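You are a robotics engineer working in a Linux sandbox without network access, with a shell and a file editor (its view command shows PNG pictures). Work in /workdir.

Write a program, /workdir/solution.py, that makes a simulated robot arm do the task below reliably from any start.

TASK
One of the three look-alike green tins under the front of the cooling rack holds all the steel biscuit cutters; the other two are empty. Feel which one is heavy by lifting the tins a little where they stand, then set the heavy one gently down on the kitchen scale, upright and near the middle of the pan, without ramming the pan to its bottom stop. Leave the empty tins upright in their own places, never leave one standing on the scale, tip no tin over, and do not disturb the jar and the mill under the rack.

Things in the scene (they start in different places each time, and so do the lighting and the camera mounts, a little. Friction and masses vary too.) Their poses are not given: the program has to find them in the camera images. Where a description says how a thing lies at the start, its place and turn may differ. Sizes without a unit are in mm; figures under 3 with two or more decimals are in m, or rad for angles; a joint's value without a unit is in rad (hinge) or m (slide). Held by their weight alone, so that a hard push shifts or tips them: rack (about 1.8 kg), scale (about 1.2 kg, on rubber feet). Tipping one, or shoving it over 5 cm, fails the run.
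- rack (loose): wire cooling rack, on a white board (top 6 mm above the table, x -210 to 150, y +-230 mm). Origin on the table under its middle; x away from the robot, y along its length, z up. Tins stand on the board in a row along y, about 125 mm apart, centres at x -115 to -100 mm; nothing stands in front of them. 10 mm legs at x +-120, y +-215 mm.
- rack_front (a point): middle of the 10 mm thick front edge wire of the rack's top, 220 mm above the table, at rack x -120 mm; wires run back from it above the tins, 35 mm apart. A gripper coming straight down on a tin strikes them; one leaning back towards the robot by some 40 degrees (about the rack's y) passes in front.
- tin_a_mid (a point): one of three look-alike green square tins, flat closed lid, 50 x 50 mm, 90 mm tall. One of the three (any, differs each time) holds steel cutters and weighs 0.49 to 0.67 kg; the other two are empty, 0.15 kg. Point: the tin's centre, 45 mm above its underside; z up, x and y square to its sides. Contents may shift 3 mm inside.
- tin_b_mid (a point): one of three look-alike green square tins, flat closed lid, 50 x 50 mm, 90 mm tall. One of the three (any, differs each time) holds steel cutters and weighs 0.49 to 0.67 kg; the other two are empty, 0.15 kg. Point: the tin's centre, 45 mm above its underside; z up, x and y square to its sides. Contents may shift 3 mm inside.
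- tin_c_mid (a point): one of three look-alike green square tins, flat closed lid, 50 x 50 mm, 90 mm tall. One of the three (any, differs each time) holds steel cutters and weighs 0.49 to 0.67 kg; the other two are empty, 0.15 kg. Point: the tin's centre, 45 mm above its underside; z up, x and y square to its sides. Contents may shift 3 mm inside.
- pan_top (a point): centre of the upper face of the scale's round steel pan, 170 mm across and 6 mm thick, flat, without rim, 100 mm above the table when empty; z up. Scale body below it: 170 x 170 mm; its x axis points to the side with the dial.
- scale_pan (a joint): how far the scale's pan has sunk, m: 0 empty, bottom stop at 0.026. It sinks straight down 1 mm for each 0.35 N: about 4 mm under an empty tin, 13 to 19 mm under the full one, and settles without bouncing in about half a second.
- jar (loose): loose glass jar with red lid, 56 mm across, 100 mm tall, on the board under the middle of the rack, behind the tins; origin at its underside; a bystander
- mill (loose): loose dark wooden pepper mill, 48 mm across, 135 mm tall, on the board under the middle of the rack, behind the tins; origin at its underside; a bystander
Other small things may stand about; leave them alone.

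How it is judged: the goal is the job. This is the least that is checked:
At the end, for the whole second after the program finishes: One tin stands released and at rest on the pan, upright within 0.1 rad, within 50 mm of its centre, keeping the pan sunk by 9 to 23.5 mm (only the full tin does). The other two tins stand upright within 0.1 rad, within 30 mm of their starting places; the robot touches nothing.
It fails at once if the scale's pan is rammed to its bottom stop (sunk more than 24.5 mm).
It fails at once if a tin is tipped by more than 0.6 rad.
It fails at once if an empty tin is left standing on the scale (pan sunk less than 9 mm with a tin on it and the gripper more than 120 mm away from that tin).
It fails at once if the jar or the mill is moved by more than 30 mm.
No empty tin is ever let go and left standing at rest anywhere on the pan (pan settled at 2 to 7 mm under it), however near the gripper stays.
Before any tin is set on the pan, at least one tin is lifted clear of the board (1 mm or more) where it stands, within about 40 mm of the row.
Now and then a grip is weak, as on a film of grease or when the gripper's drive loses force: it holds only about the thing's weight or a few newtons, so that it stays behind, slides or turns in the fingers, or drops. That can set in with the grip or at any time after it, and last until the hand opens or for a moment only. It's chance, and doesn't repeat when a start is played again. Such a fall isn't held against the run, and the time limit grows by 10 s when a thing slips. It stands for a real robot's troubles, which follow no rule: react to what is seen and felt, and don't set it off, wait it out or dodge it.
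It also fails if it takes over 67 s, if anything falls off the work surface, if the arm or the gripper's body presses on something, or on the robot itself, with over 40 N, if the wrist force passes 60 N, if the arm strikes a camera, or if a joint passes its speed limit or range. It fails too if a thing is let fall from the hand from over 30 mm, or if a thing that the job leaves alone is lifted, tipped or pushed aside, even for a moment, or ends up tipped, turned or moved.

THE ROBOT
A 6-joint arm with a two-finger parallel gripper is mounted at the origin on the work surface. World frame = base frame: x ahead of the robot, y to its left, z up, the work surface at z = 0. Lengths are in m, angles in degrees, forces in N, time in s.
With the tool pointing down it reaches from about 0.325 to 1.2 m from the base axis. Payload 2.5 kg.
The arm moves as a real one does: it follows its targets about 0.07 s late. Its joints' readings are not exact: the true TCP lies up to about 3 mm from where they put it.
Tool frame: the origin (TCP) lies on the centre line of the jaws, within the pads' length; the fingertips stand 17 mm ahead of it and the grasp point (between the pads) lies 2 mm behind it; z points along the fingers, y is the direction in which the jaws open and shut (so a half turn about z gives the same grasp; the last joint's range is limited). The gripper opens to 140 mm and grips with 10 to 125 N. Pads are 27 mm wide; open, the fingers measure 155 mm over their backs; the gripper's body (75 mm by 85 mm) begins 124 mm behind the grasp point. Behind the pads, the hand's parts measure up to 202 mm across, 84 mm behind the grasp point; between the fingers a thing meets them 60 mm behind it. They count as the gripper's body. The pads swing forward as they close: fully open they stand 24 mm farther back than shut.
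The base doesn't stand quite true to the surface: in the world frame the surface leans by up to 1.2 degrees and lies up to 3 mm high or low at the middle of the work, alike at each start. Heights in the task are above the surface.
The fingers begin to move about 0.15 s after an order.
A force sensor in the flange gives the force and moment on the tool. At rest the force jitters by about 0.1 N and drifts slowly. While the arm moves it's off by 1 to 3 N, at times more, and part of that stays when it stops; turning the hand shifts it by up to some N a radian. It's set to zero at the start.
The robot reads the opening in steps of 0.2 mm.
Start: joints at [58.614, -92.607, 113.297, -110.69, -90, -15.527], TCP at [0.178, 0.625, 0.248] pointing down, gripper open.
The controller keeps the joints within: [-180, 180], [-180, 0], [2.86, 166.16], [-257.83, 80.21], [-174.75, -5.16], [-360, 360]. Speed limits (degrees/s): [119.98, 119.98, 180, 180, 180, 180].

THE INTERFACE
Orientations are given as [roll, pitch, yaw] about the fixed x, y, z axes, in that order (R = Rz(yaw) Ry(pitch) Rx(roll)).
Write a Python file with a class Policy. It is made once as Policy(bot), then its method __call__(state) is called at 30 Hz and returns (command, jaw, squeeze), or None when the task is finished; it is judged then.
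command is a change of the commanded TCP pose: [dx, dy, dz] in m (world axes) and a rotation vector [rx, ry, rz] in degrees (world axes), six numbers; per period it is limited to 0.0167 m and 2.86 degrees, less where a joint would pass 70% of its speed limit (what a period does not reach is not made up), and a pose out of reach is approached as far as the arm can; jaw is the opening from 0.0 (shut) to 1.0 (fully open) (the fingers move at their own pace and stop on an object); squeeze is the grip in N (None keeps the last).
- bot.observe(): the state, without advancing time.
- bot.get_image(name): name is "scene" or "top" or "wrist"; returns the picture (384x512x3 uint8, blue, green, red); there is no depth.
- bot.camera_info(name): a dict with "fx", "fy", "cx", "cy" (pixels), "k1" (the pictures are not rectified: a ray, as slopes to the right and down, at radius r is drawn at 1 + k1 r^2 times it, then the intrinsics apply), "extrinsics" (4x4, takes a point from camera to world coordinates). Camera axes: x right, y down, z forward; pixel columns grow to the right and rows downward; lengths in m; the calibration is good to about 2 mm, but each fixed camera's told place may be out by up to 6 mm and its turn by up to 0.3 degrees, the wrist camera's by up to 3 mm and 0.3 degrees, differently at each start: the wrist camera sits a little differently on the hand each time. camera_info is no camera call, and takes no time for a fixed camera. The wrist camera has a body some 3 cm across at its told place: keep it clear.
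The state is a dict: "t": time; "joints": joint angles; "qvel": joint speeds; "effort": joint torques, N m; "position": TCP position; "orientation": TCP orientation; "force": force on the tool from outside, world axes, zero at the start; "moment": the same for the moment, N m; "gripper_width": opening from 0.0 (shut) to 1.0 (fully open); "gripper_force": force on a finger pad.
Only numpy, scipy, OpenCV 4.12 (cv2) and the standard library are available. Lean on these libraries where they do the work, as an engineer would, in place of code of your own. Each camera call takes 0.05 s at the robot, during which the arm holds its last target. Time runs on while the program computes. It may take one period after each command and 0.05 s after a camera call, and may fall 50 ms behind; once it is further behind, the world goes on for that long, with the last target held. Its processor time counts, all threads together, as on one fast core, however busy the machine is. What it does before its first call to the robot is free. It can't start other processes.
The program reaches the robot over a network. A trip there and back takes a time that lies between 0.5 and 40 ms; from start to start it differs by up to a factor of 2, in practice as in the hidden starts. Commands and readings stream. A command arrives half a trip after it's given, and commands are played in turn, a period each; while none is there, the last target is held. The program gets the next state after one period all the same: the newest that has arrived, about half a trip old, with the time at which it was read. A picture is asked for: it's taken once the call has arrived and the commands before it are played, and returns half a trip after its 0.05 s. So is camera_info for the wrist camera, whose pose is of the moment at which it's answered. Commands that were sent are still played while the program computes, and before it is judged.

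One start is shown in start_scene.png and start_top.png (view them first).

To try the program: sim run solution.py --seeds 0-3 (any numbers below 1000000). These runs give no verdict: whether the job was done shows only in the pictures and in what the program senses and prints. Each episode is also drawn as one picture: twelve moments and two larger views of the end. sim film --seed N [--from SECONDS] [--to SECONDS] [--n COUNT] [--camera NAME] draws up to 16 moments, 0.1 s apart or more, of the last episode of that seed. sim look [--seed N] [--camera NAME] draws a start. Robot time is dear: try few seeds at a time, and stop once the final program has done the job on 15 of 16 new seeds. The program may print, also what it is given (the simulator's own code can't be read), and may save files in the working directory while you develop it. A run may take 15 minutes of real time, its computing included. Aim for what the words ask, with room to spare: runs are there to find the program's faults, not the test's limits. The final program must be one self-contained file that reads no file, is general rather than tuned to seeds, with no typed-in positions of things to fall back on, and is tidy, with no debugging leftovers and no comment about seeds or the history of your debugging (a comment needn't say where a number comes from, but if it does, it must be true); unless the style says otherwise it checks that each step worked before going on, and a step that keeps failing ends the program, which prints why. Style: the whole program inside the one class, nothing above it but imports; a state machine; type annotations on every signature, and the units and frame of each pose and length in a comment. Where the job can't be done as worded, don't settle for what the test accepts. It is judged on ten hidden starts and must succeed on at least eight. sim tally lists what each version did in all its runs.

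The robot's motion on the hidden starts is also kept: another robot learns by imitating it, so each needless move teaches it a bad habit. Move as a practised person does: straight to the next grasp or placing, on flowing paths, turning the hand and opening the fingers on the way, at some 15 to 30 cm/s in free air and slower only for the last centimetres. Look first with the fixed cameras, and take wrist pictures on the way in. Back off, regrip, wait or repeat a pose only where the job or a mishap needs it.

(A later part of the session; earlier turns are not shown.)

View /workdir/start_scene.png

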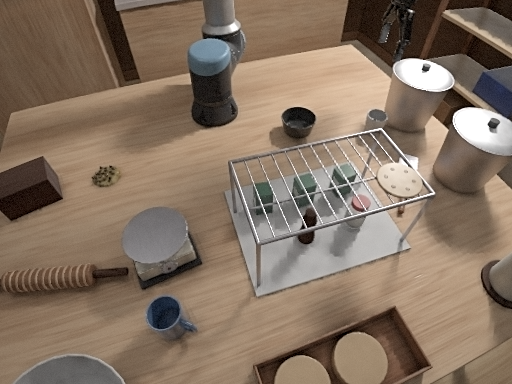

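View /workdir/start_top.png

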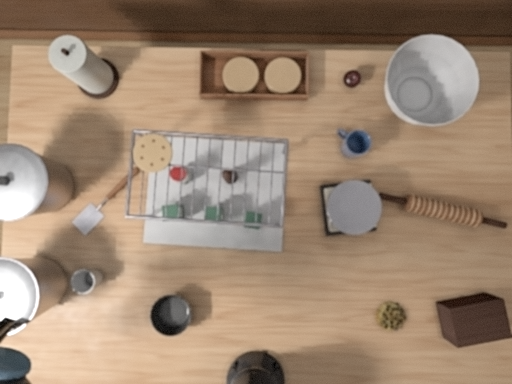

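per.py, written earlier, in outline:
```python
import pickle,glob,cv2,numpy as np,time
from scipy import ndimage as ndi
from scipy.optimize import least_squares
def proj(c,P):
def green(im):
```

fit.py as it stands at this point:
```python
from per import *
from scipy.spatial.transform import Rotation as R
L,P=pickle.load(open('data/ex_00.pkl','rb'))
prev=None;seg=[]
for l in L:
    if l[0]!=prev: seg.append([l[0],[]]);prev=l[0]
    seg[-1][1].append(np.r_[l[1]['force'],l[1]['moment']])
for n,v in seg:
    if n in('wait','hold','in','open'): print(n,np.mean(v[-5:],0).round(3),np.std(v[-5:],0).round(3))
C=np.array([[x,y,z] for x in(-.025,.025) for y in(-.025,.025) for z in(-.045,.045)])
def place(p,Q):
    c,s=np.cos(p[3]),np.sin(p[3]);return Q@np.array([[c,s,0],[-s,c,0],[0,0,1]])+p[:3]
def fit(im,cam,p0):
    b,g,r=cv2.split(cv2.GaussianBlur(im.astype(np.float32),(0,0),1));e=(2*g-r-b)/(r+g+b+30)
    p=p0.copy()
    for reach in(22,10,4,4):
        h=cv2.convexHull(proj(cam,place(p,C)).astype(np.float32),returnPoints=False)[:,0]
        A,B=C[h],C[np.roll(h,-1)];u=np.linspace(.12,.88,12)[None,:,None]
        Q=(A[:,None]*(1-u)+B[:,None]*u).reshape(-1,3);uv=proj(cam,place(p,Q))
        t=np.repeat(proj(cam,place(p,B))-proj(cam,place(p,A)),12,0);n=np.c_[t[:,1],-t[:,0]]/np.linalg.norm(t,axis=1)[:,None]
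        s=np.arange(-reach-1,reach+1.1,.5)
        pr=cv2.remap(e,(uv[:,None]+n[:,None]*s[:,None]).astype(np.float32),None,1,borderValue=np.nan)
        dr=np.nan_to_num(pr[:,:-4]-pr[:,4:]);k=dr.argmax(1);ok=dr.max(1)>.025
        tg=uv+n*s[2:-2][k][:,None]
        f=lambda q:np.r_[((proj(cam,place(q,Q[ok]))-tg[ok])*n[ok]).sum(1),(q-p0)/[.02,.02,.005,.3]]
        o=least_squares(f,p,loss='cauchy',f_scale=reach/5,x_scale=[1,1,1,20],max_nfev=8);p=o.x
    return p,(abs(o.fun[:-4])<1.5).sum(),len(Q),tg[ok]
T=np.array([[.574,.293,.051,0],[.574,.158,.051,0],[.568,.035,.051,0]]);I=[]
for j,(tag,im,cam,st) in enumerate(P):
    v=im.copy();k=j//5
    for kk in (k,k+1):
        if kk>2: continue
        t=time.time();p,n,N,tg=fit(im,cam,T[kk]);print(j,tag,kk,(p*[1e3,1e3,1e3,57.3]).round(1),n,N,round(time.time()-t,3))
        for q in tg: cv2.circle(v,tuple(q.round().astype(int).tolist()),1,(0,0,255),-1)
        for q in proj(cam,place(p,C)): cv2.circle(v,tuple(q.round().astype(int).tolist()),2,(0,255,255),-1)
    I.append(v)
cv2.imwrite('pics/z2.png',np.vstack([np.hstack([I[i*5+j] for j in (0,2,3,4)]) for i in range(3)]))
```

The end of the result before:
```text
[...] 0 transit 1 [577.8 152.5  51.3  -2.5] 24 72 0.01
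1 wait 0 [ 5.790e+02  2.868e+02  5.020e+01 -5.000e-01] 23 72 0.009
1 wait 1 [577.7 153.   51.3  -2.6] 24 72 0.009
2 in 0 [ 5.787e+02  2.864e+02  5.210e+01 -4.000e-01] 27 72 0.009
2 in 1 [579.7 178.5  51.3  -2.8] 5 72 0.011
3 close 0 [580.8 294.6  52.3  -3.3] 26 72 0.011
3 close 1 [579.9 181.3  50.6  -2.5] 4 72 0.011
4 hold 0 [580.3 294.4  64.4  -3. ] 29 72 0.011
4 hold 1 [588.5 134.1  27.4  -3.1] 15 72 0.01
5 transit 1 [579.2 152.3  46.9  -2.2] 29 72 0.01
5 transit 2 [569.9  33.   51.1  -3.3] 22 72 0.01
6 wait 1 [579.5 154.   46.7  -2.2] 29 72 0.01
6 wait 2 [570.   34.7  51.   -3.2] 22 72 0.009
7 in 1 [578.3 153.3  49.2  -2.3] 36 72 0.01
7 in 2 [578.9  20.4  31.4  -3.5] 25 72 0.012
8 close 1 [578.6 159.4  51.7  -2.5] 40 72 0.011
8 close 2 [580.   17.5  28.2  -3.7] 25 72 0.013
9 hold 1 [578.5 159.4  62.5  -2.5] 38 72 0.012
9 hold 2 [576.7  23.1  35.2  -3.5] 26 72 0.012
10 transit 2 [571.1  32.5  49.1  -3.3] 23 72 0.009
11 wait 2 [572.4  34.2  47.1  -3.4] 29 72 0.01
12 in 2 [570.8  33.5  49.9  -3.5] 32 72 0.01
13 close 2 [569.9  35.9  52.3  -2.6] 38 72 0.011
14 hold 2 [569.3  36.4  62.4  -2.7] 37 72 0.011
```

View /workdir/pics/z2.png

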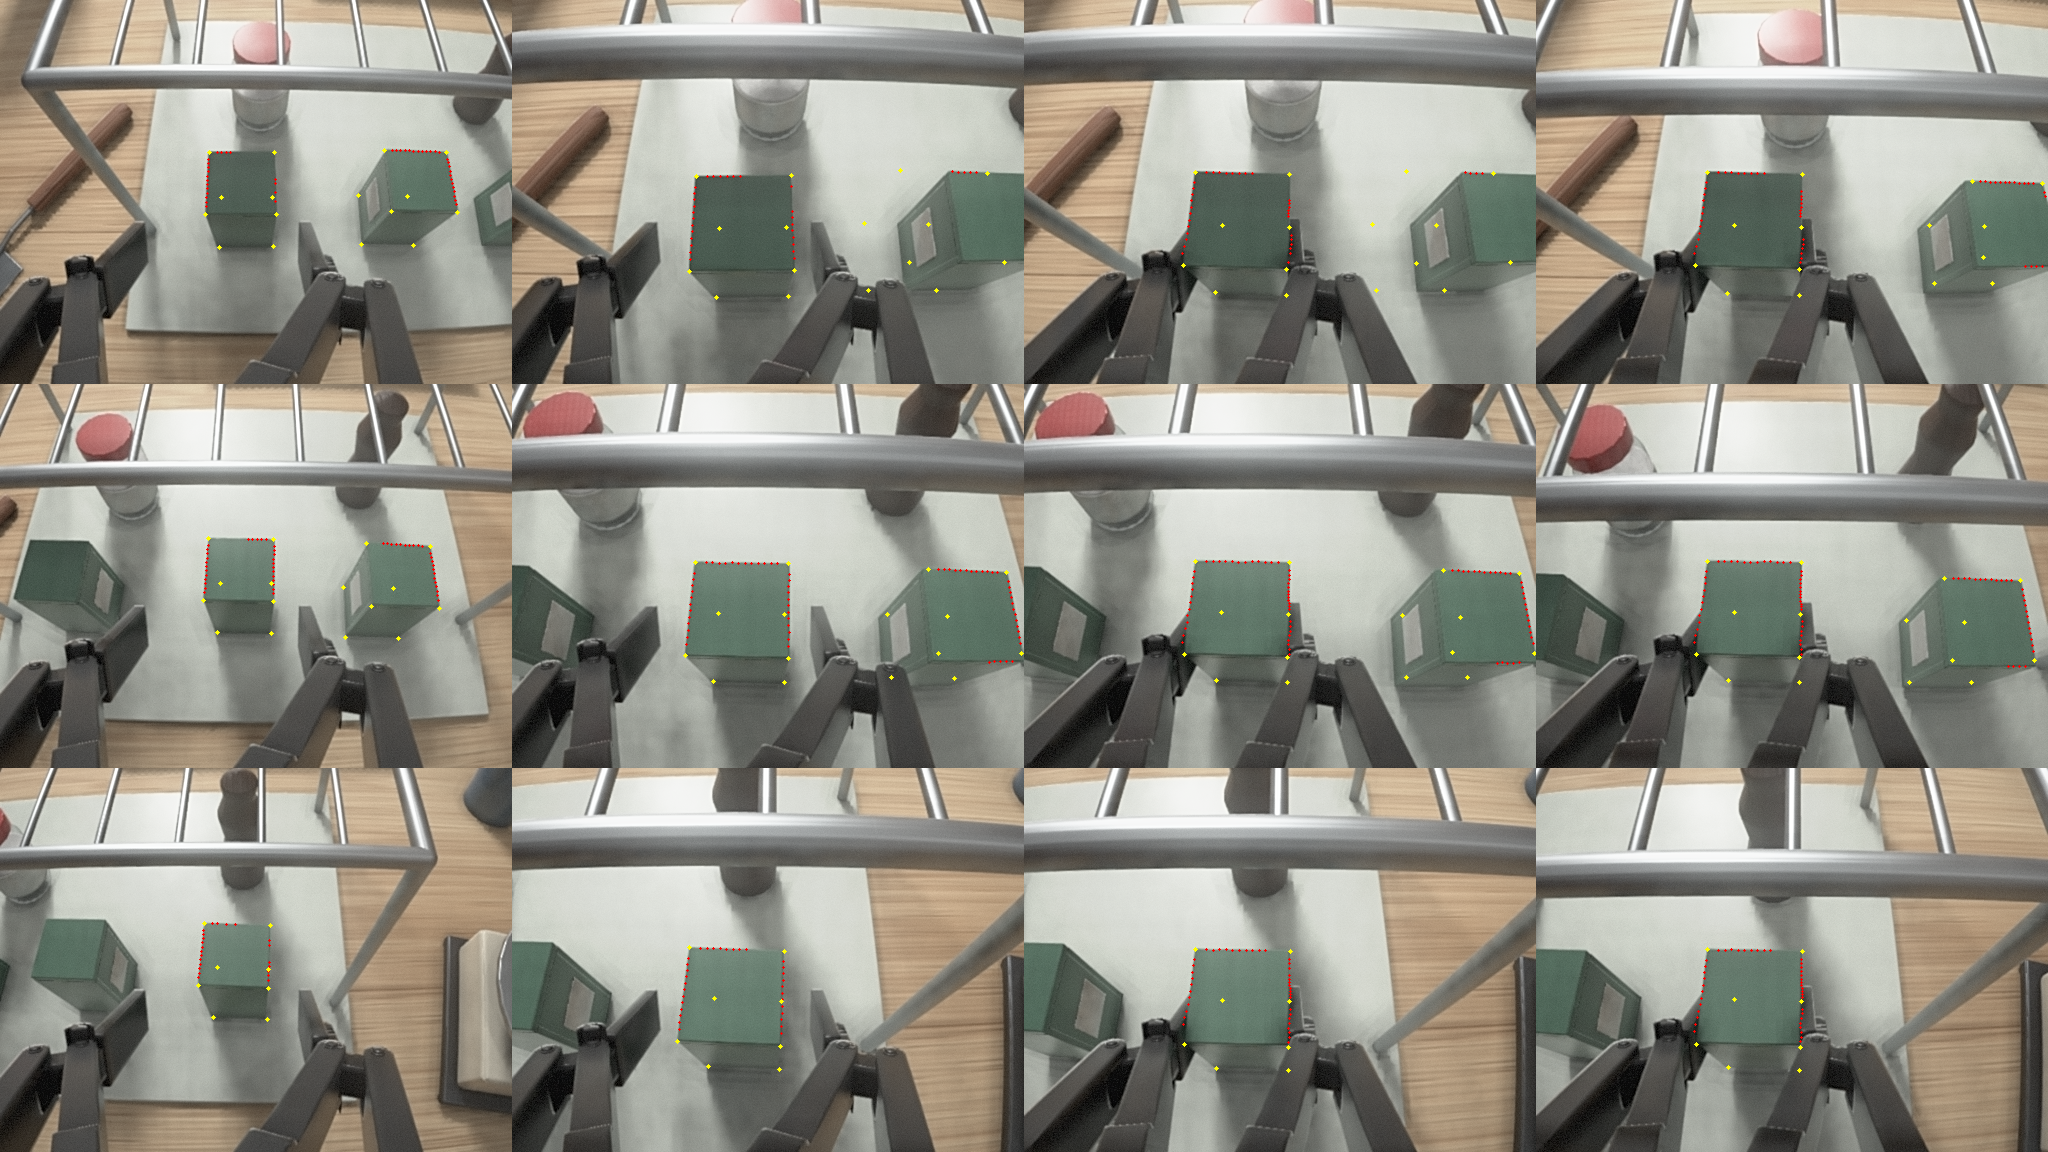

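```bash
cd /workdir; cat > solution.py <<'E'
from collections import deque
from itertools import combinations, product
from typing import Any, Callable, Generator, Optional

import cv2
import numpy as np
from scipy.ndimage import uniform_filter1d
from scipy.optimize import least_squares
from scipy.spatial.transform import Rotation


class Policy:
    """Finds the heavy tin by lifting the tins in turn, and stands it on the scale.

    A state machine. Each state is a generator that yields one command per period and returns
    the name of the next state:

        survey -> look -> reach -> grip -> weigh -> carry -> set_down -> leave -> end
                            ^                |
                            +--- put_back <--+  (an empty tin)

    After a slip, `regrip` takes a tin that is still between the fingers again, and `search`
    looks for one that has left them.

    Lengths are in m, angles in rad and forces in N, in the world frame unless noted.
    A tin's pose is [x, y, z, yaw] of its centre.
    """

    Steps = Generator[np.ndarray, None, Any]

    # The things; heights are above the table.
    TIN_WIDTH = 0.050
    TIN_HEIGHT = 0.090
    TIN_PITCH = 0.125           # between neighbours in the row
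    TIN_CORNERS = np.array(list(product((-0.025, 0.025), (-0.025, 0.025), (-0.045, 0.045))))  # tin frame
    BOARD_TOP = 0.006
    RACK_HALF_LENGTH = 0.215    # from the middle to the legs, along the row
    PAN_TOP = 0.100
    PAN_RADIUS = 0.085
    PAN_STIFFNESS = 350.0       # N/m
    HEAVY = 3.2                 # between an empty tin's 1.5 N and the full one's 4.8 N or more

    # The robot.
    PERIOD = 1 / 30             # s
    FULL_OPENING = 0.140
    WRIST_TO_TCP = 0.343        # along tool z; the moment is read about the wrist
    LINKS = ((0.1807, 0.0, np.pi / 2), (0.0, -0.6127, 0.0), (0.0, -0.5716, 0.0),  # DH: d, a, alpha
             (0.1742, 0.0, np.pi / 2), (0.1199, 0.0, -np.pi / 2), (WRIST_TO_TCP, 0.0, 0.0))
    JOINT_SPEEDS = 0.55 * np.radians([120, 120, 180, 180, 180, 180])  # rad/s, short of being clipped
    TURN_SPEED = np.radians(75)  # rad/s, of the hand

    # The way of working.
    OPENING = 0.088             # of the fingers about a tin
    SQUEEZE = 40.0
    GRASP_RISE = 0.012          # TCP above the tin's centre, so that the tin hangs upright
    STAND_OFF = 0.090           # back along tool z, where the fingertips clear the tins
    LIFT = 0.012                # for weighing
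    LANE = 0.080                # from the row to the line along which a tin is carried past it
    PAN_CLEARANCE = 0.025       # under the carried tin
    ACCELERATION = 0.6          # m/s^2
    BRAKING = 0.45              # m/s^2
    BUMP = 22.0                 # change of force that means a collision
    TRIES = 4                   # of any one step
    CELL = 0.003                # of the plan views

    def __init__(self, bot: Any) -> None:
        self.bot = bot
        self.states: dict[str, Callable[[], Policy.Steps]] = {
            "survey": self.survey, "look": self.look, "reach": self.reach, "grip": self.grip,
            "weigh": self.weigh, "put_back": self.put_back, "carry": self.carry,
            "set_down": self.set_down, "leave": self.leave, "regrip": self.regrip,
            "search": self.search}
        self.state = "survey"
        self.steps = self.survey()
        self.failures: dict[str, int] = {}
        # World x and y of the plan views' cells, over the work area.
        self.grid = np.stack(np.meshgrid(np.arange(0.25, 0.90, self.CELL),
                                         np.arange(-0.65, 0.65, self.CELL), indexing="ij"), axis=-1)
        self.tins = np.zeros((3, 4))            # poses, in the order in which they are tried
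        self.measured = [False] * 3             # pose known from the wrist camera
        self.index = 0                          # of the tin being handled
        self.row = np.eye(3)                    # row frame to world, in plan; axes as the rack's
        self.pan = np.zeros(2)                  # x, y of its centre
        self.lean = 0.0                         # of the hand from the vertical, towards the robot
        self.tare = np.zeros(2)                 # load readings of the empty hand
        self.weight = 0.0                       # of the tin last weighed
        self.hang = 0.0                         # of the held tin's centre below the TCP
        self.opening = self.OPENING
        self.loads: deque[np.ndarray] = deque(maxlen=4)

        self.now = bot.observe()
        self.target, self.attitude = self.tcp(self.now)     # commanded TCP pose
        self.wrist = bot.camera_info("wrist")
        self.mount = np.linalg.inv(self.tool_to_world(self.now)) @ self.wrist["extrinsics"]  # camera to tool

    def __call__(self, state: dict) -> Optional[tuple[np.ndarray, float, float]]:
        self.now = state
        self.loads.append(self.load_readings())
        while self.state != "end":
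            try:
                return next(self.steps), self.opening / self.FULL_OPENING, self.SQUEEZE
            except StopIteration as finished:
                self.state = finished.value
                if self.state != "end":
                    self.steps = self.states[self.state]()
        return None

    def retry(self, trouble: str, state: str) -> str:
        """The state that deals with a trouble, or the end if that trouble keeps coming back."""
        self.failures[trouble] = self.failures.get(trouble, 0) + 1
        if self.failures[trouble] >= self.TRIES:
            return self.give_up(f"{trouble}, {self.TRIES} times")
        print(f"{self.now['t']:.1f} s: {trouble}; going on with '{state}'")
        return state

    def give_up(self, reason: str) -> str:
        print(f"{self.now['t']:.1f} s: giving up: {reason}")
        return "end"

    # ------------------------------------------------------------------ states

    def survey(self) -> Steps:
        """Find the tins and the pan with the fixed cameras."""
        views = [(self.bot.get_image(name), self.bot.camera_info(name)) for name in ("top", "scene")]
        row, pan = self.find_row(views), self.find_pan(views)
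        if row is None or pan is None:
            yield from self.hold(3)
            return self.retry("the tins or the pan cannot be seen", "survey")
        self.pan = pan
        left = row[0] - row[2]
        left /= np.linalg.norm(left)
        self.row[:2] = np.column_stack([(left[1], -left[0]), left, row.mean(axis=0)])
        self.tins[:, :2] = row
        self.tins[:, 2:] = self.BOARD_TOP + self.TIN_HEIGHT / 2, np.arctan2(-left[0], left[1])
        # Near the base the elbow would fold to its limit with the full lean.
        nearest = np.linalg.norm(row, axis=1).min()
        self.lean = np.radians(np.interp(nearest, (0.52, 0.60), (33.0, 40.0)))
        return "look"

    def look(self) -> Steps:
        """Come to the stand-off of the tin and measure it, and the next one, with the wrist camera."""
        self.opening = self.OPENING
        grasp, attitude = self.grasp_pose()
        way_out = self.way_out()
        stand_off = self.behind(grasp, attitude, self.STAND_OFF)
        way_in = [stand_off] if way_out else [self.behind(stand_off, attitude, 0.03), stand_off]
        if not (yield from self.move(way_out + way_in, attitude, 0.30, steady=0.05 * len(way_out))):
            return self.give_up("the hand struck something on its way to a tin")
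        view = self.wrist_view()
        pose = self.fit_tin(view, self.tins[self.index])
        if pose is None:
            return self.retry("the tin is not where it was expected", "search")
        for other in range(self.index + 1, 3):
            if not self.measured[other]:
                self.tins[other, :3] += pose[:3] - self.tins[self.index, :3]
        self.tins[self.index], self.measured[self.index] = pose, True
        self.measure_next(view)
        return "reach"

    def reach(self) -> Steps:
        """Slide the open fingers in beside the tin, under the rack's front wire."""
        grasp, attitude = self.grasp_pose()
        way_out = self.way_out()
        entry = self.behind(grasp, attitude, self.STAND_OFF if way_out else 0.06)
        if (yield from self.move(way_out + [entry, grasp], attitude, 0.24, steady=0.05 * len(way_out))):
            return "grip"
        yield from self.move([self.behind(self.target, self.attitude, 0.05)], self.attitude, 0.1)
        return self.retry("the fingers struck something", "look")

    def grip(self) -> Steps:
        """Close on the tin; the load is tared until the pads touch."""
        self.opening = 0.0
        for _ in range(40):
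            if self.width() > self.TIN_WIDTH + 0.022:
                self.tare = np.mean(self.loads, axis=0)
            yield from self.hold(1)
            if self.now["gripper_force"] > self.SQUEEZE / 2 or self.width() < self.TIN_WIDTH - 0.008:
                break
        yield from self.hold(2)
        if abs(self.width() - self.TIN_WIDTH) > 0.005:
            yield from self.let_go()
            return self.retry("the fingers did not close on the tin's sides", "look")
        return "weigh"

    def weigh(self) -> Steps:
        """Lift the tin a little, see that it came along, and read its weight."""
        standing = self.fit_tin(self.wrist_view(), self.tins[self.index], height_doubt=0.002)
        if standing is not None:
            self.tins[self.index] = standing
        start = self.target
        if not (yield from self.move([start + (0, 0, self.LIFT)], self.attitude, 0.08)):
            yield from self.move([start], self.attitude, 0.05)
            yield from self.let_go()
            return self.retry("the hand caught on something when lifting", "look")
        yield from self.hold(7)
        self.weight = self.load()[1]
        view = self.wrist_view()
        lifted = self.fit_tin(view, self.tins[self.index] + (0, 0, self.LIFT, 0), height_doubt=0.02)
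        rise = 0.0 if lifted is None else lifted[2] - self.tins[self.index, 2]
        self.hang = self.target[2] - self.tins[self.index, 2] - rise
        if rise < 0.6 * self.LIFT or (self.weight > self.HEAVY and not self.gripping()):
            return self.retry("the tin slipped when lifted", "regrip")
        print(f"{self.now['t']:.1f} s: tin {self.index + 1} weighs {self.weight / 9.81:.2f} kg")
        if self.weight > self.HEAVY:
            return "carry"
        self.measure_next(view)
        return "put_back"

    def put_back(self) -> Steps:
        """Stand an empty tin in its place again and turn to the next."""
        yield from self.lower_to(self.tins[self.index, 2] + self.hang)
        yield from self.let_go()
        self.index = (self.index + 1) % 3
        if self.index == 0:
            return self.retry("no tin felt heavy", "look")
        return "reach" if self.measured[self.index] else "look"

    def carry(self) -> Steps:
        """Draw the tin out from under the rack and swing it over the pan."""
        if (yield from self.move(self.way_to_pan(), self.attitude, 0.22, end_speed=0.03, stop=self.lost)):
            return "set_down"
        if self.lost():
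            return self.retry("the tin slipped out on the way", "search")
        return self.give_up("the carried tin struck something")

    def set_down(self) -> Steps:
        """Follow the pan down until its spring bears the tin."""
        lowest = self.PAN_TOP + self.TIN_HEIGHT / 2 + self.hang - self.weight / self.PAN_STIFFNESS - 0.015
        while self.target[2] > lowest:
            to_sink = self.load().min() / self.PAN_STIFFNESS
            if to_sink < 0.002:
                break
            speed = np.clip(3.5 * to_sink, 0.012, 0.035)
            yield self.command(self.target - (0, 0, speed * self.PERIOD), self.attitude)
        else:
            return self.give_up("the pan was not felt under the tin")
        self.tins[self.index, :3] = self.target - (0, 0, self.hang)
        yield from self.let_go()
        return "leave"

    def leave(self) -> Steps:
        """Withdraw, and see that the tin stands in the middle of the pan."""
        yield from self.move([self.behind(self.target, self.attitude, self.STAND_OFF)], self.attitude, 0.2)
        pose = self.fit_tin(self.wrist_view(), self.tins[self.index])
        if pose is None or not self.weighed_on_pan(pose):
            return self.retry("the tin does not stand in the middle of the pan", "search")
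        return self.finish(pose)

    def regrip(self) -> Steps:
        """Stand a slipping tin down again and let go, to take a fresh grip."""
        yield from self.lower_to(self.tins[self.index, 2] + self.GRASP_RISE)
        yield from self.let_go()
        pose = self.fit_tin(self.wrist_view(), self.tins[self.index])
        if pose is None:
            return "search"
        self.tins[self.index] = pose
        grasp, attitude = self.grasp_pose()
        if np.linalg.norm(grasp - self.target) > 0.004:
            yield from self.move([grasp], attitude, 0.05)
        return "grip"

    def search(self) -> Steps:
        """Open the hand and find where the tin has come to stand."""
        yield from self.let_go()
        yield from self.hold(10)
        pose = self.find_stray(self.wrist_view())
        if pose is None:
            yield from self.move([self.behind(self.target, self.attitude, 0.06)], self.attitude, 0.2)
            return self.retry("the tin is not seen standing upright", "search")
        self.tins[self.index] = pose
        return "look"

    def finish(self, pose: np.ndarray) -> str:
        off_centre = np.linalg.norm(pose[:2] - self.pan)
        print(f"{self.now['t']:.1f} s: the heavy tin stands on the pan, {1000 * off_centre:.0f} mm off centre")
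        return "end"

    # ------------------------------------------------------------------ planning

    def grasp_pose(self) -> tuple[np.ndarray, Rotation]:
        """TCP pose on the current tin: leaning back, the jaws square to its sides."""
        pose = self.tins[self.index]
        return pose[:3] + (0, 0, self.GRASP_RISE), Rotation.from_euler("xyz", (np.pi, -self.lean, pose[3]))

    @staticmethod
    def behind(point: np.ndarray, attitude: Rotation, distance: float) -> np.ndarray:
        """The point `distance` back from `point` along tool z."""
        return point - attitude.apply((0, 0, distance))

    def way_out(self) -> list[np.ndarray]:
        """The waypoint that takes the fingers clear, if they are down beside a tin."""
        if np.linalg.norm(self.tins[:, :3] - self.target, axis=1).min() > 0.07:
            return []
        return [self.behind(self.target, self.attitude, self.STAND_OFF)]

    def way_to_pan(self) -> list[np.ndarray]:
        """TCP waypoints: out to the lane, past the rack's leg, climbing, and down to just over the pan."""
        to_row = np.linalg.inv(self.row)
        here, pan = (to_row @ (*point, 1.0) for point in (self.target[:2], self.pan))
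        others = np.delete(self.tins, self.index, axis=0)
        lane = min(0.0, *((to_row @ (*tin[:2], 1.0))[0] for tin in others)) - self.LANE
        side = np.sign(pan[1])
        rack_end = self.RACK_HALF_LENGTH + 0.05
        corners = [here]
        if side * here[1] < rack_end:
            corners += [(min(lane, here[0]), here[1], 1.0), (lane, side * rack_end, 1.0)]
        plan = self.resample(np.array(corners + [pan]) @ self.row[:2].T, 0.005)
        touch = self.PAN_TOP + self.TIN_HEIGHT / 2 + self.hang      # TCP height as the tin meets the pan
        climb = np.argmax(np.linalg.norm(plan - self.pan, axis=1) < self.PAN_RADIUS + 0.075)
        heights = np.interp(np.arange(len(plan)), (-1, climb), (self.target[2], touch + self.PAN_CLEARANCE))
        return [*np.column_stack([plan, heights]), np.array([*self.pan, touch + 0.006])]

    def weighed_on_pan(self, pose: np.ndarray) -> bool:
        return bool(np.linalg.norm(pose[:2] - self.pan) < 0.030)

    @staticmethod
    def resample(points: np.ndarray, step: float) -> np.ndarray:
        """Evenly spaced points along a polyline, at most `step` apart."""
        along = np.r_[0.0, np.linalg.norm(np.diff(points, axis=0), axis=1).cumsum()]
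        even = np.linspace(0.0, along[-1], int(along[-1] / step) + 2)
        return np.column_stack([np.interp(even, along, column) for column in points.T])

    # ------------------------------------------------------------------ motion

    def move(self, waypoints: list[np.ndarray], attitude: Rotation, speed: float, steady: float = 0.0,
             end_speed: float = 0.0, stop: Optional[Callable[[], bool]] = None) -> Steps:
        """Run the TCP through waypoints, with rounded corners, at up to `speed` (m/s).

        The hand turns to `attitude` on the way, but not within `steady` of either end.
        Returns False if a collision or `stop` cut the move short.
        """
        pad = 35    # points of 1 mm to either side over which a corner is rounded
        path = np.pad(self.resample(np.array([self.target, *waypoints]), 0.001), ((pad, pad), (0, 0)),
                      mode="reflect", reflect_type="odd")
        path = uniform_filter1d(path, 2 * pad + 1, axis=0)[pad:-pad]
        along = np.r_[0.0, np.linalg.norm(np.diff(path, axis=0), axis=1).cumsum()]
        first, turn = self.attitude, (attitude * self.attitude.inv()).as_rotvec()

        def pose_at(distance: float) -> tuple[np.ndarray, Rotation]:
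            share = np.interp(distance, (steady, along[-1] - steady), (0.0, 1.0))
            return (np.array([np.interp(distance, along, column) for column in path.T]),
                    Rotation.from_rotvec(turn * share ** 2 * (3 - 2 * share)) * first)

        force, done, pace = self.now["force"], 0.0, 0.0
        while done < along[-1] - 1e-6:
            if np.linalg.norm(self.now["force"] - force) > self.BUMP or (stop is not None and stop()):
                return False
            left = along[-1] - done
            pace = min(speed, pace + self.ACCELERATION * self.PERIOD, left / self.PERIOD,
                       np.sqrt(end_speed ** 2 + 2 * self.BRAKING * max(left - pace * self.PERIOD / 2, left / 4)))
            pace /= max(1.0, self.strain(*pose_at(done + pace * self.PERIOD)))
            done += pace * self.PERIOD
            yield self.command(*pose_at(done))
        return True

    def strain(self, position: np.ndarray, attitude: Rotation) -> float:
        """Largest share of a speed allowance that a one-period step to this TCP pose would use."""
        frames = [np.diag([-1.0, -1.0, 1.0, 1.0])]      # link to world
        for angle, (d, a, alpha) in zip(np.radians(self.now["joints"]), self.LINKS):
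            c, s, ca, sa = np.cos(angle), np.sin(angle), np.cos(alpha), np.sin(alpha)
            frames.append(frames[-1] @ [[c, -s * ca, s * sa, a * c], [s, c * ca, -c * sa, a * s],
                                        [0, sa, ca, d], [0, 0, 0, 1]])
        axes, origins = np.array(frames)[:-1, :3, 2], np.array(frames)[:, :3, 3]
        jacobian = np.vstack([np.cross(axes, origins[-1] - origins[:-1]).T, axes.T])
        twist = np.r_[position - self.target, (attitude * self.attitude.inv()).as_rotvec()] / self.PERIOD
        return max(np.abs(np.linalg.solve(jacobian, twist) / self.JOINT_SPEEDS).max(),
                   np.linalg.norm(twist[3:]) / self.TURN_SPEED)

    def command(self, position: np.ndarray, attitude: Rotation) -> np.ndarray:
        """The change (m, degrees) that takes the commanded TCP pose to the given one."""
        change = np.r_[position - self.target, (attitude * self.attitude.inv()).as_rotvec(degrees=True)]
        self.target, self.attitude = position, attitude
        return change

    def hold(self, periods: int) -> Steps:
        for _ in range(periods):
            yield np.zeros(6)

    def lower_to(self, height: float) -> Steps:
        """Lower the TCP to `height`, or until the held tin presses on its support."""
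        yield from self.move([np.array([*self.target[:2], height])], self.attitude, 0.045, stop=self.pressing)

    def let_go(self) -> Steps:
        self.opening = self.OPENING
        for _ in range(30):
            if self.width() > self.TIN_WIDTH + 0.012:
                break
            yield from self.hold(1)

    # ------------------------------------------------------------------ touch

    @staticmethod
    def tcp(state: dict) -> tuple[np.ndarray, Rotation]:
        return np.array(state["position"]), Rotation.from_euler("xyz", state["orientation"], degrees=True)

    def tool_to_world(self, state: dict) -> np.ndarray:
        position, attitude = self.tcp(state)
        return np.block([[attitude.as_matrix(), position[:, None]], [np.zeros(3), 1.0]])

    def width(self) -> float:
        return self.now["gripper_width"] * self.FULL_OPENING

    def load_readings(self) -> np.ndarray:
        """Untared downward load at the TCP: by the force, and by the quieter moment of the leaning hand."""
        lever = np.cross(self.attitude.apply((0, 0, self.WRIST_TO_TCP)), (0, 0, -1))
        return np.array([-self.now["force"][2], self.now["moment"] @ lever / max(lever @ lever, 0.01)])

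    def load(self) -> np.ndarray:
        """Weight that hangs in the fingers, by the force and by the moment."""
        return np.mean(self.loads, axis=0) - self.tare

    def pressing(self) -> bool:
        return bool((self.loads[-1] - self.tare).max() < -3.0)

    def gripping(self) -> bool:
        return self.now["gripper_force"] > self.SQUEEZE / 2 and abs(self.width() - self.TIN_WIDTH) < 0.005

    def lost(self) -> bool:
        return self.width() < self.TIN_WIDTH - 0.008 or self.load().max() < 0.25 * self.weight

    # ------------------------------------------------------------------ sight

    def wrist_view(self) -> tuple[np.ndarray, dict]:
        """A wrist picture and the camera's calibration at that moment."""
        before = self.tool_to_world(self.bot.observe())
        image = self.bot.get_image("wrist")
        tool = self.tool_to_world(self.bot.observe())
        tool[:3, 3] = (tool[:3, 3] + before[:3, 3]) / 2
        return image, {**self.wrist, "extrinsics": tool @ self.mount}

    @staticmethod
    def project(camera: dict, points: np.ndarray) -> np.ndarray:
        """Pixels (column, row) of world points."""
        local = (points - camera["extrinsics"][:3, 3]) @ camera["extrinsics"][:3, :3]
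        slopes = np.clip(local[..., :2] / np.maximum(local[..., 2:], 1e-3), -1.3, 1.3)
        slopes = slopes * (1 + camera["k1"] * (slopes ** 2).sum(axis=-1, keepdims=True))
        return slopes * (camera["fx"], camera["fy"]) + (camera["cx"], camera["cy"])

    def plan_view(self, image: np.ndarray, camera: dict, height: float) -> np.ndarray:
        """The picture resampled on the grid, in the level plane at `height`."""
        pixels = self.project(camera, np.dstack([self.grid, np.full(self.grid.shape[:2], height)]))
        return cv2.remap(image, pixels.astype(np.float32), None, cv2.INTER_LINEAR)

    @staticmethod
    def greenness(image: np.ndarray) -> np.ndarray:
        """From 0 to 1 for the tins' paint, whatever the colour of the light."""
        blue, green, red = cv2.split(cv2.GaussianBlur(image.astype(np.float32), (0, 0), 0.8))
        total = blue + green + red + 30
        excess = (2 * green - red - blue) / total
        excess -= np.median(excess[::6, ::6])
        return np.clip(excess / 0.09 - 0.2, 0, 1) * (green - red > -0.02 * total)

    def lid_score(self, view: tuple[np.ndarray, dict], height: float) -> np.ndarray:
        """For each cell, how green a tin-sized square about it is in the plane at `height`."""
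        size = round(self.TIN_WIDTH / self.CELL)
        return np.maximum(cv2.blur(self.plan_view(self.greenness(view[0]), view[1], height), (size, size)), 0)

    def peaks(self, score: np.ndarray, least: float, most: int) -> list[tuple[float, np.ndarray]]:
        """Score and x, y of up to `most` separate maxima of a plan view, best first."""
        score, found = score.copy(), []
        while len(found) < most and score.max() > least:
            _, value, _, cell = cv2.minMaxLoc(score)
            found.append((value, self.grid[cell[1], cell[0]]))
            cv2.circle(score, cell, round(0.07 / self.CELL), 0, -1)
        return found

    def find_row(self, views: list[tuple[np.ndarray, dict]]) -> Optional[np.ndarray]:
        """x, y of three evenly spaced green things that both cameras see, from the robot's left to its right."""
        top, scene = views
        lid = self.BOARD_TOP + self.TIN_HEIGHT
        # The slanting view shows the sides too, so its patch is centred below the lid.
        score = np.sqrt(self.lid_score(top, lid) * self.lid_score(scene, lid - 0.025))
        for three in combinations(self.peaks(score, 0.02, 6), 3):
            row = np.array([place for _, place in three])
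            row = row[np.argsort(-row[:, 1])]
            gaps = np.diff(row, axis=0)
            if (np.abs(np.linalg.norm(gaps, axis=1) - self.TIN_PITCH).max() < 0.035
                    and np.linalg.norm(gaps[0] - gaps[1]) < 0.06):
                return row
        return None

    def find_pan(self, views: list[tuple[np.ndarray, dict]]) -> Optional[np.ndarray]:
        """x, y of the circle of the pan's size that both cameras see at the pan's height."""
        down, across = np.mgrid[-32:33, -32:33] * self.CELL
        ring = np.exp(-0.5 * ((np.hypot(down, across) - self.PAN_RADIUS) / 0.002) ** 2)
        ring = ring / ring.sum() * np.exp(2j * np.arctan2(down, across))
        scores = []     # share of the ring along which an edge runs
        for image, camera in views:
            plan = cv2.GaussianBlur(self.plan_view(image, camera, self.PAN_TOP).astype(np.float32), (0, 0), 1)
            gx, gy = cv2.Sobel(plan, -1, 1, 0), cv2.Sobel(plan, -1, 0, 1)
            xx, xy, yy = (np.einsum("ijk,ijk->ij", a, b) for a, b in ((gx, gx), (gx, gy), (gy, gy)))
            strength = xx + yy + 2000
            scores.append(cv2.filter2D((xx - yy) / strength, -1, ring.real.copy())
                          + cv2.filter2D(2 * xy / strength, -1, ring.imag.copy()))
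        both = self.peaks(np.minimum(*(cv2.dilate(score, np.ones((9, 9))) for score in scores)), 0.38, 1)
        if not both:
            return None
        near = np.linalg.norm(self.grid - both[0][1], axis=-1) < 0.03
        return np.mean([self.peaks(score * near, 0.0, 1)[0][1] for score in scores], axis=0)

    def fit_tin(self, view: tuple[np.ndarray, dict], guess: np.ndarray,
                height_doubt: float = 0.005) -> Optional[np.ndarray]:
        """Pose of the upright tin near `guess` whose outline matches a wrist picture; None if there is none."""
        image, camera = view
        green = self.greenness(image)
        light = np.log(cv2.GaussianBlur(cv2.cvtColor(image, cv2.COLOR_BGR2GRAY).astype(np.float32), (0, 0), 0.7) + 10)
        doubt = np.array([0.02, 0.02, height_doubt, 0.3])

        def pixels_of(pose: np.ndarray, points: np.ndarray) -> np.ndarray:
            cos, sin = np.cos(pose[3]), np.sin(pose[3])
            return self.project(camera, points @ [[cos, sin, 0], [-sin, cos, 0], [0, 0, 1]] + pose[:3])

        def misfit(pose: np.ndarray, points: np.ndarray, edges: np.ndarray, normals: np.ndarray) -> np.ndarray:
            return np.r_[((pixels_of(pose, points) - edges) * normals).sum(axis=1), (pose - guess) / doubt]

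        pose = np.array(guess)
        for reach in (24, 10, 4, 3):    # pixels searched to either side of the outline
            hull = cv2.convexHull(pixels_of(pose, self.TIN_CORNERS).astype(np.float32), returnPoints=False)[:, 0]
            outline = self.resample(pixels_of(pose, self.TIN_CORNERS[np.r_[hull, hull[0]]]), 4.0)
            starts, ends = self.TIN_CORNERS[hull], self.TIN_CORNERS[np.roll(hull, -1)]
            sides = pixels_of(pose, ends) - pixels_of(pose, starts)
            lengths = np.linalg.norm(sides, axis=1)
            counts = (lengths / 4).astype(int)
            points = np.vstack([np.linspace(a, b, n + 2)[1:-1] for a, b, n in zip(starts, ends, counts)])
            normals = np.repeat(sides[:, ::-1] * (1, -1) / lengths[:, None], counts, axis=0)
            offsets = np.arange(-reach - 5, reach + 5.1, 0.5)
            rays = (pixels_of(pose, points)[:, None] + normals[:, None] * offsets[:, None]).astype(np.float32)
            shade, paint = (cv2.remap(channel, rays, None, cv2.INTER_LINEAR, borderValue=np.nan)
                            for channel in (light, green))
            # An edge is a step in brightness, with green paint inside it and less of it outside.
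            inside, outside = paint[:, :-20], paint[:, 20:]
            steps = np.nan_to_num(np.abs(shade[:, 12:-8] - shade[:, 8:-12]) * (inside > 0.1) * (outside < 0.7 * inside))
            seen = steps.max(axis=1) > 0.04
            if seen.sum() < 20:
                return None
            edges = rays[np.arange(len(rays)), steps.argmax(axis=1) + 10]
            fit = least_squares(misfit, pose, loss="cauchy", f_scale=reach / 4, x_scale=(1, 1, 1, 20), max_nfev=6,
                                args=(points[seen], edges[seen], normals[seen]))
            pose = fit.x
        # The matched edges must cover much of the outline and pin it both ways.
        matched = normals[seen][np.abs(fit.fun[:-4]) < 1.5]
        self.dbg = (len(matched), len(points), np.linalg.eigvalsh(matched.T @ matched)[0], pose, edges[seen])
        if len(matched) < 0.45 * len(points) or np.linalg.eigvalsh(matched.T @ matched)[0] < 10:
            return None
        return pose

    def measure_next(self, view: tuple[np.ndarray, dict]) -> None:
        """Measure the next tin of the row, if the wrist picture shows enough of it."""
        following = self.index + 1
        if following < 3 and not self.measured[following]:
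            guess = np.r_[self.tins[following, :2], self.tins[self.index, 2], self.tins[following, 3]]
            pose = self.fit_tin(view, guess, height_doubt=0.001)
            if pose is not None:
                self.tins[following], self.measured[following] = pose, True

    def find_stray(self, view: tuple[np.ndarray, dict]) -> Optional[np.ndarray]:
        return None
E
sed -i '/outline = self.resample/d' solution.py
cat > tfit.py <<'E'
from per import *
from solution import Policy
class B:
    def __init__(s,d): s.d=d
    def observe(s): return s.d['state']
    def camera_info(s,n): return s.d[n+'_info']
for d in D:
    p=Policy(B(d));v=[(d[n],d[n+'_info']) for n in('top','scene')];t=time.time()
    print(p.find_row(v).round(3).tolist(),p.find_pan(v).round(3),round(time.time()-t,3))
L,P=pickle.load(open('data/ex_00.pkl','rb'))
T=np.array([[.574,.293,.051,0],[.574,.158,.051,0],[.568,.035,.051,0]]);I=[]
for j,(tag,im,cam,st) in enumerate(P):
    v=im.copy();k=j//5
    for kk in (k,k+1):
        if kk>2: continue
        t=time.time();r=p.fit_tin((im,cam),T[kk],.005 if kk==k else .001);n,N,e,q,tg=p.dbg;print(j,tag,kk,r is not None,(q*[1e3,1e3,1e3,57.3]).round(1),n,N,round(e),round(time.time()-t,3))
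        for q in tg: cv2.circle(v,tuple(q.round().astype(int).tolist()),1,(0,0,255),-1)
    I.append(v)
cv2.imwrite('pics/z2.png',np.vstack([np.hstack([I[i*5+j] for j in (0,2,3,4)]) for i in range(3)]))
E
python3 tfit.py
```

View /workdir/pics/z2.png

```text
[[0.565, 0.247], [0.538, 0.133], [0.514, 0.007]] [ 0.592 -0.263] 0.065
[[0.574, 0.292], [0.574, 0.157], [0.568, 0.034]] [ 0.529 -0.243] 0.057
[[0.604, 0.253], [0.595, 0.124], [0.598, 0.001]] [ 0.516 -0.315] 0.055
[[0.55, 0.232], [0.556, 0.109], [0.55, -0.02]] [ 0.471 -0.254] 0.053
[[0.562, 0.28], [0.577, 0.151], [0.586, 0.031]] [ 0.478 -0.239] 0.053
[[0.613, 0.28], [0.601, 0.154], [0.595, 0.022]] [ 0.612 -0.26 ] 0.053
[[0.475, 0.265], [0.499, 0.133], [0.52, 0.016]] [ 0.498 -0.32 ] 0.053
[[0.616, 0.22], [0.604, 0.1], [0.577, -0.029]] [ 0.537 -0.342] 0.054
[[0.574, 0.259], [0.574, 0.136], [0.589, 0.007]] [ 0.544 -0.282] 0.055
[[0.595, 0.31], [0.58, 0.19], [0.568, 0.052]] [ 0.568 -0.26 ] 0.054
[[0.565, 0.28], [0.571, 0.151], [0.583, 0.034]] [ 0.583 -0.254] 0.055
[[0.526, 0.241], [0.529, 0.109], [0.538, -0.014]] [ 0.567 -0.32 ] 0.054
[[0.574, 0.298], [0.58, 0.163], [0.568, 0.034]] [ 0.553 -0.242] 0.054
[[0.544, 0.28], [0.571, 0.163], [0.595, 0.037]] [ 0.523 -0.281] 0.056
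[[0.559, 0.208], [0.571, 0.079], [0.583, -0.044]] [ 0.513 -0.351] 0.058
[[0.58, 0.364], [0.577, 0.232], [0.565, 0.097]] [ 0.565 -0.237] 0.058
0 transit 0 True [578.7 286.1  52.8  -1.1] 73 75 28 0.013
0 transit 1 True [578.2 152.5  51.6  -2.4] 76 80 32 0.01
1 wait 0 True [577.8 286.8  53.4  -0.9] 74 75 30 0.009
1 wait 1 True [577.9 153.2  51.8  -2.3] 75 80 32 0.01
2 in 0 True [ 5.783e+02  2.864e+02  5.360e+01 -4.000e-01] 85 101 36 0.01
2 in 1 True [578.4 152.9  51.6  -2.6] 68 111 21 0.011
3 close 0 True [581.3 294.8  52.4  -3.4] 77 103 36 0.011
3 close 1 True [577.8 152.8  52.4  -2.4] 68 111 22 0.011
4 hold 0 True [580.  294.3  65.7  -3.1] 77 103 34 0.009
4 hold 1 True [578.4 152.4  51.   -2.9] 68 106 23 0.011
5 transit 1 True [577.3 152.1  51.3  -2.7] 73 75 30 0.01
5 transit 2 True [570.8  32.7  50.8  -3.5] 75 79 32 0.01
6 wait 1 True [577.3 153.7  51.3  -2.9] 74 75 29 0.01
6 wait 2 True [570.8  34.2  50.6  -3.3] 74 79 32 0.011
7 in 1 True [578.  153.2  50.7  -2.4] 78 101 28 0.011
7 in 2 True [571.3  33.4  50.2  -3.2] 69 110 29 0.012
8 close 1 True [580.  160.1  49.5  -3.2] 72 101 31 0.011
8 close 2 True [570.8  33.4  50.7  -3.6] 78 110 32 0.012
9 hold 1 True [578.9 159.7  62.4  -3. ] 65 102 25 0.011
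9 hold 2 True [570.7  33.6  51.2  -3.1] 82 105 34 0.012
10 transit 2 True [570.5  32.5  50.5  -3.8] 67 74 26 0.012
11 wait 2 True [571.2  34.4  49.2  -4.2] 67 75 27 0.011
12 in 2 True [571.4  33.9  48.9  -4.2] 76 100 31 0.011
13 close 2 True [570.9  36.6  50.4  -2.5] 64 102 28 0.013
14 hold 2 True [569.8  36.6  62.   -2.5] 64 102 25 0.012
```

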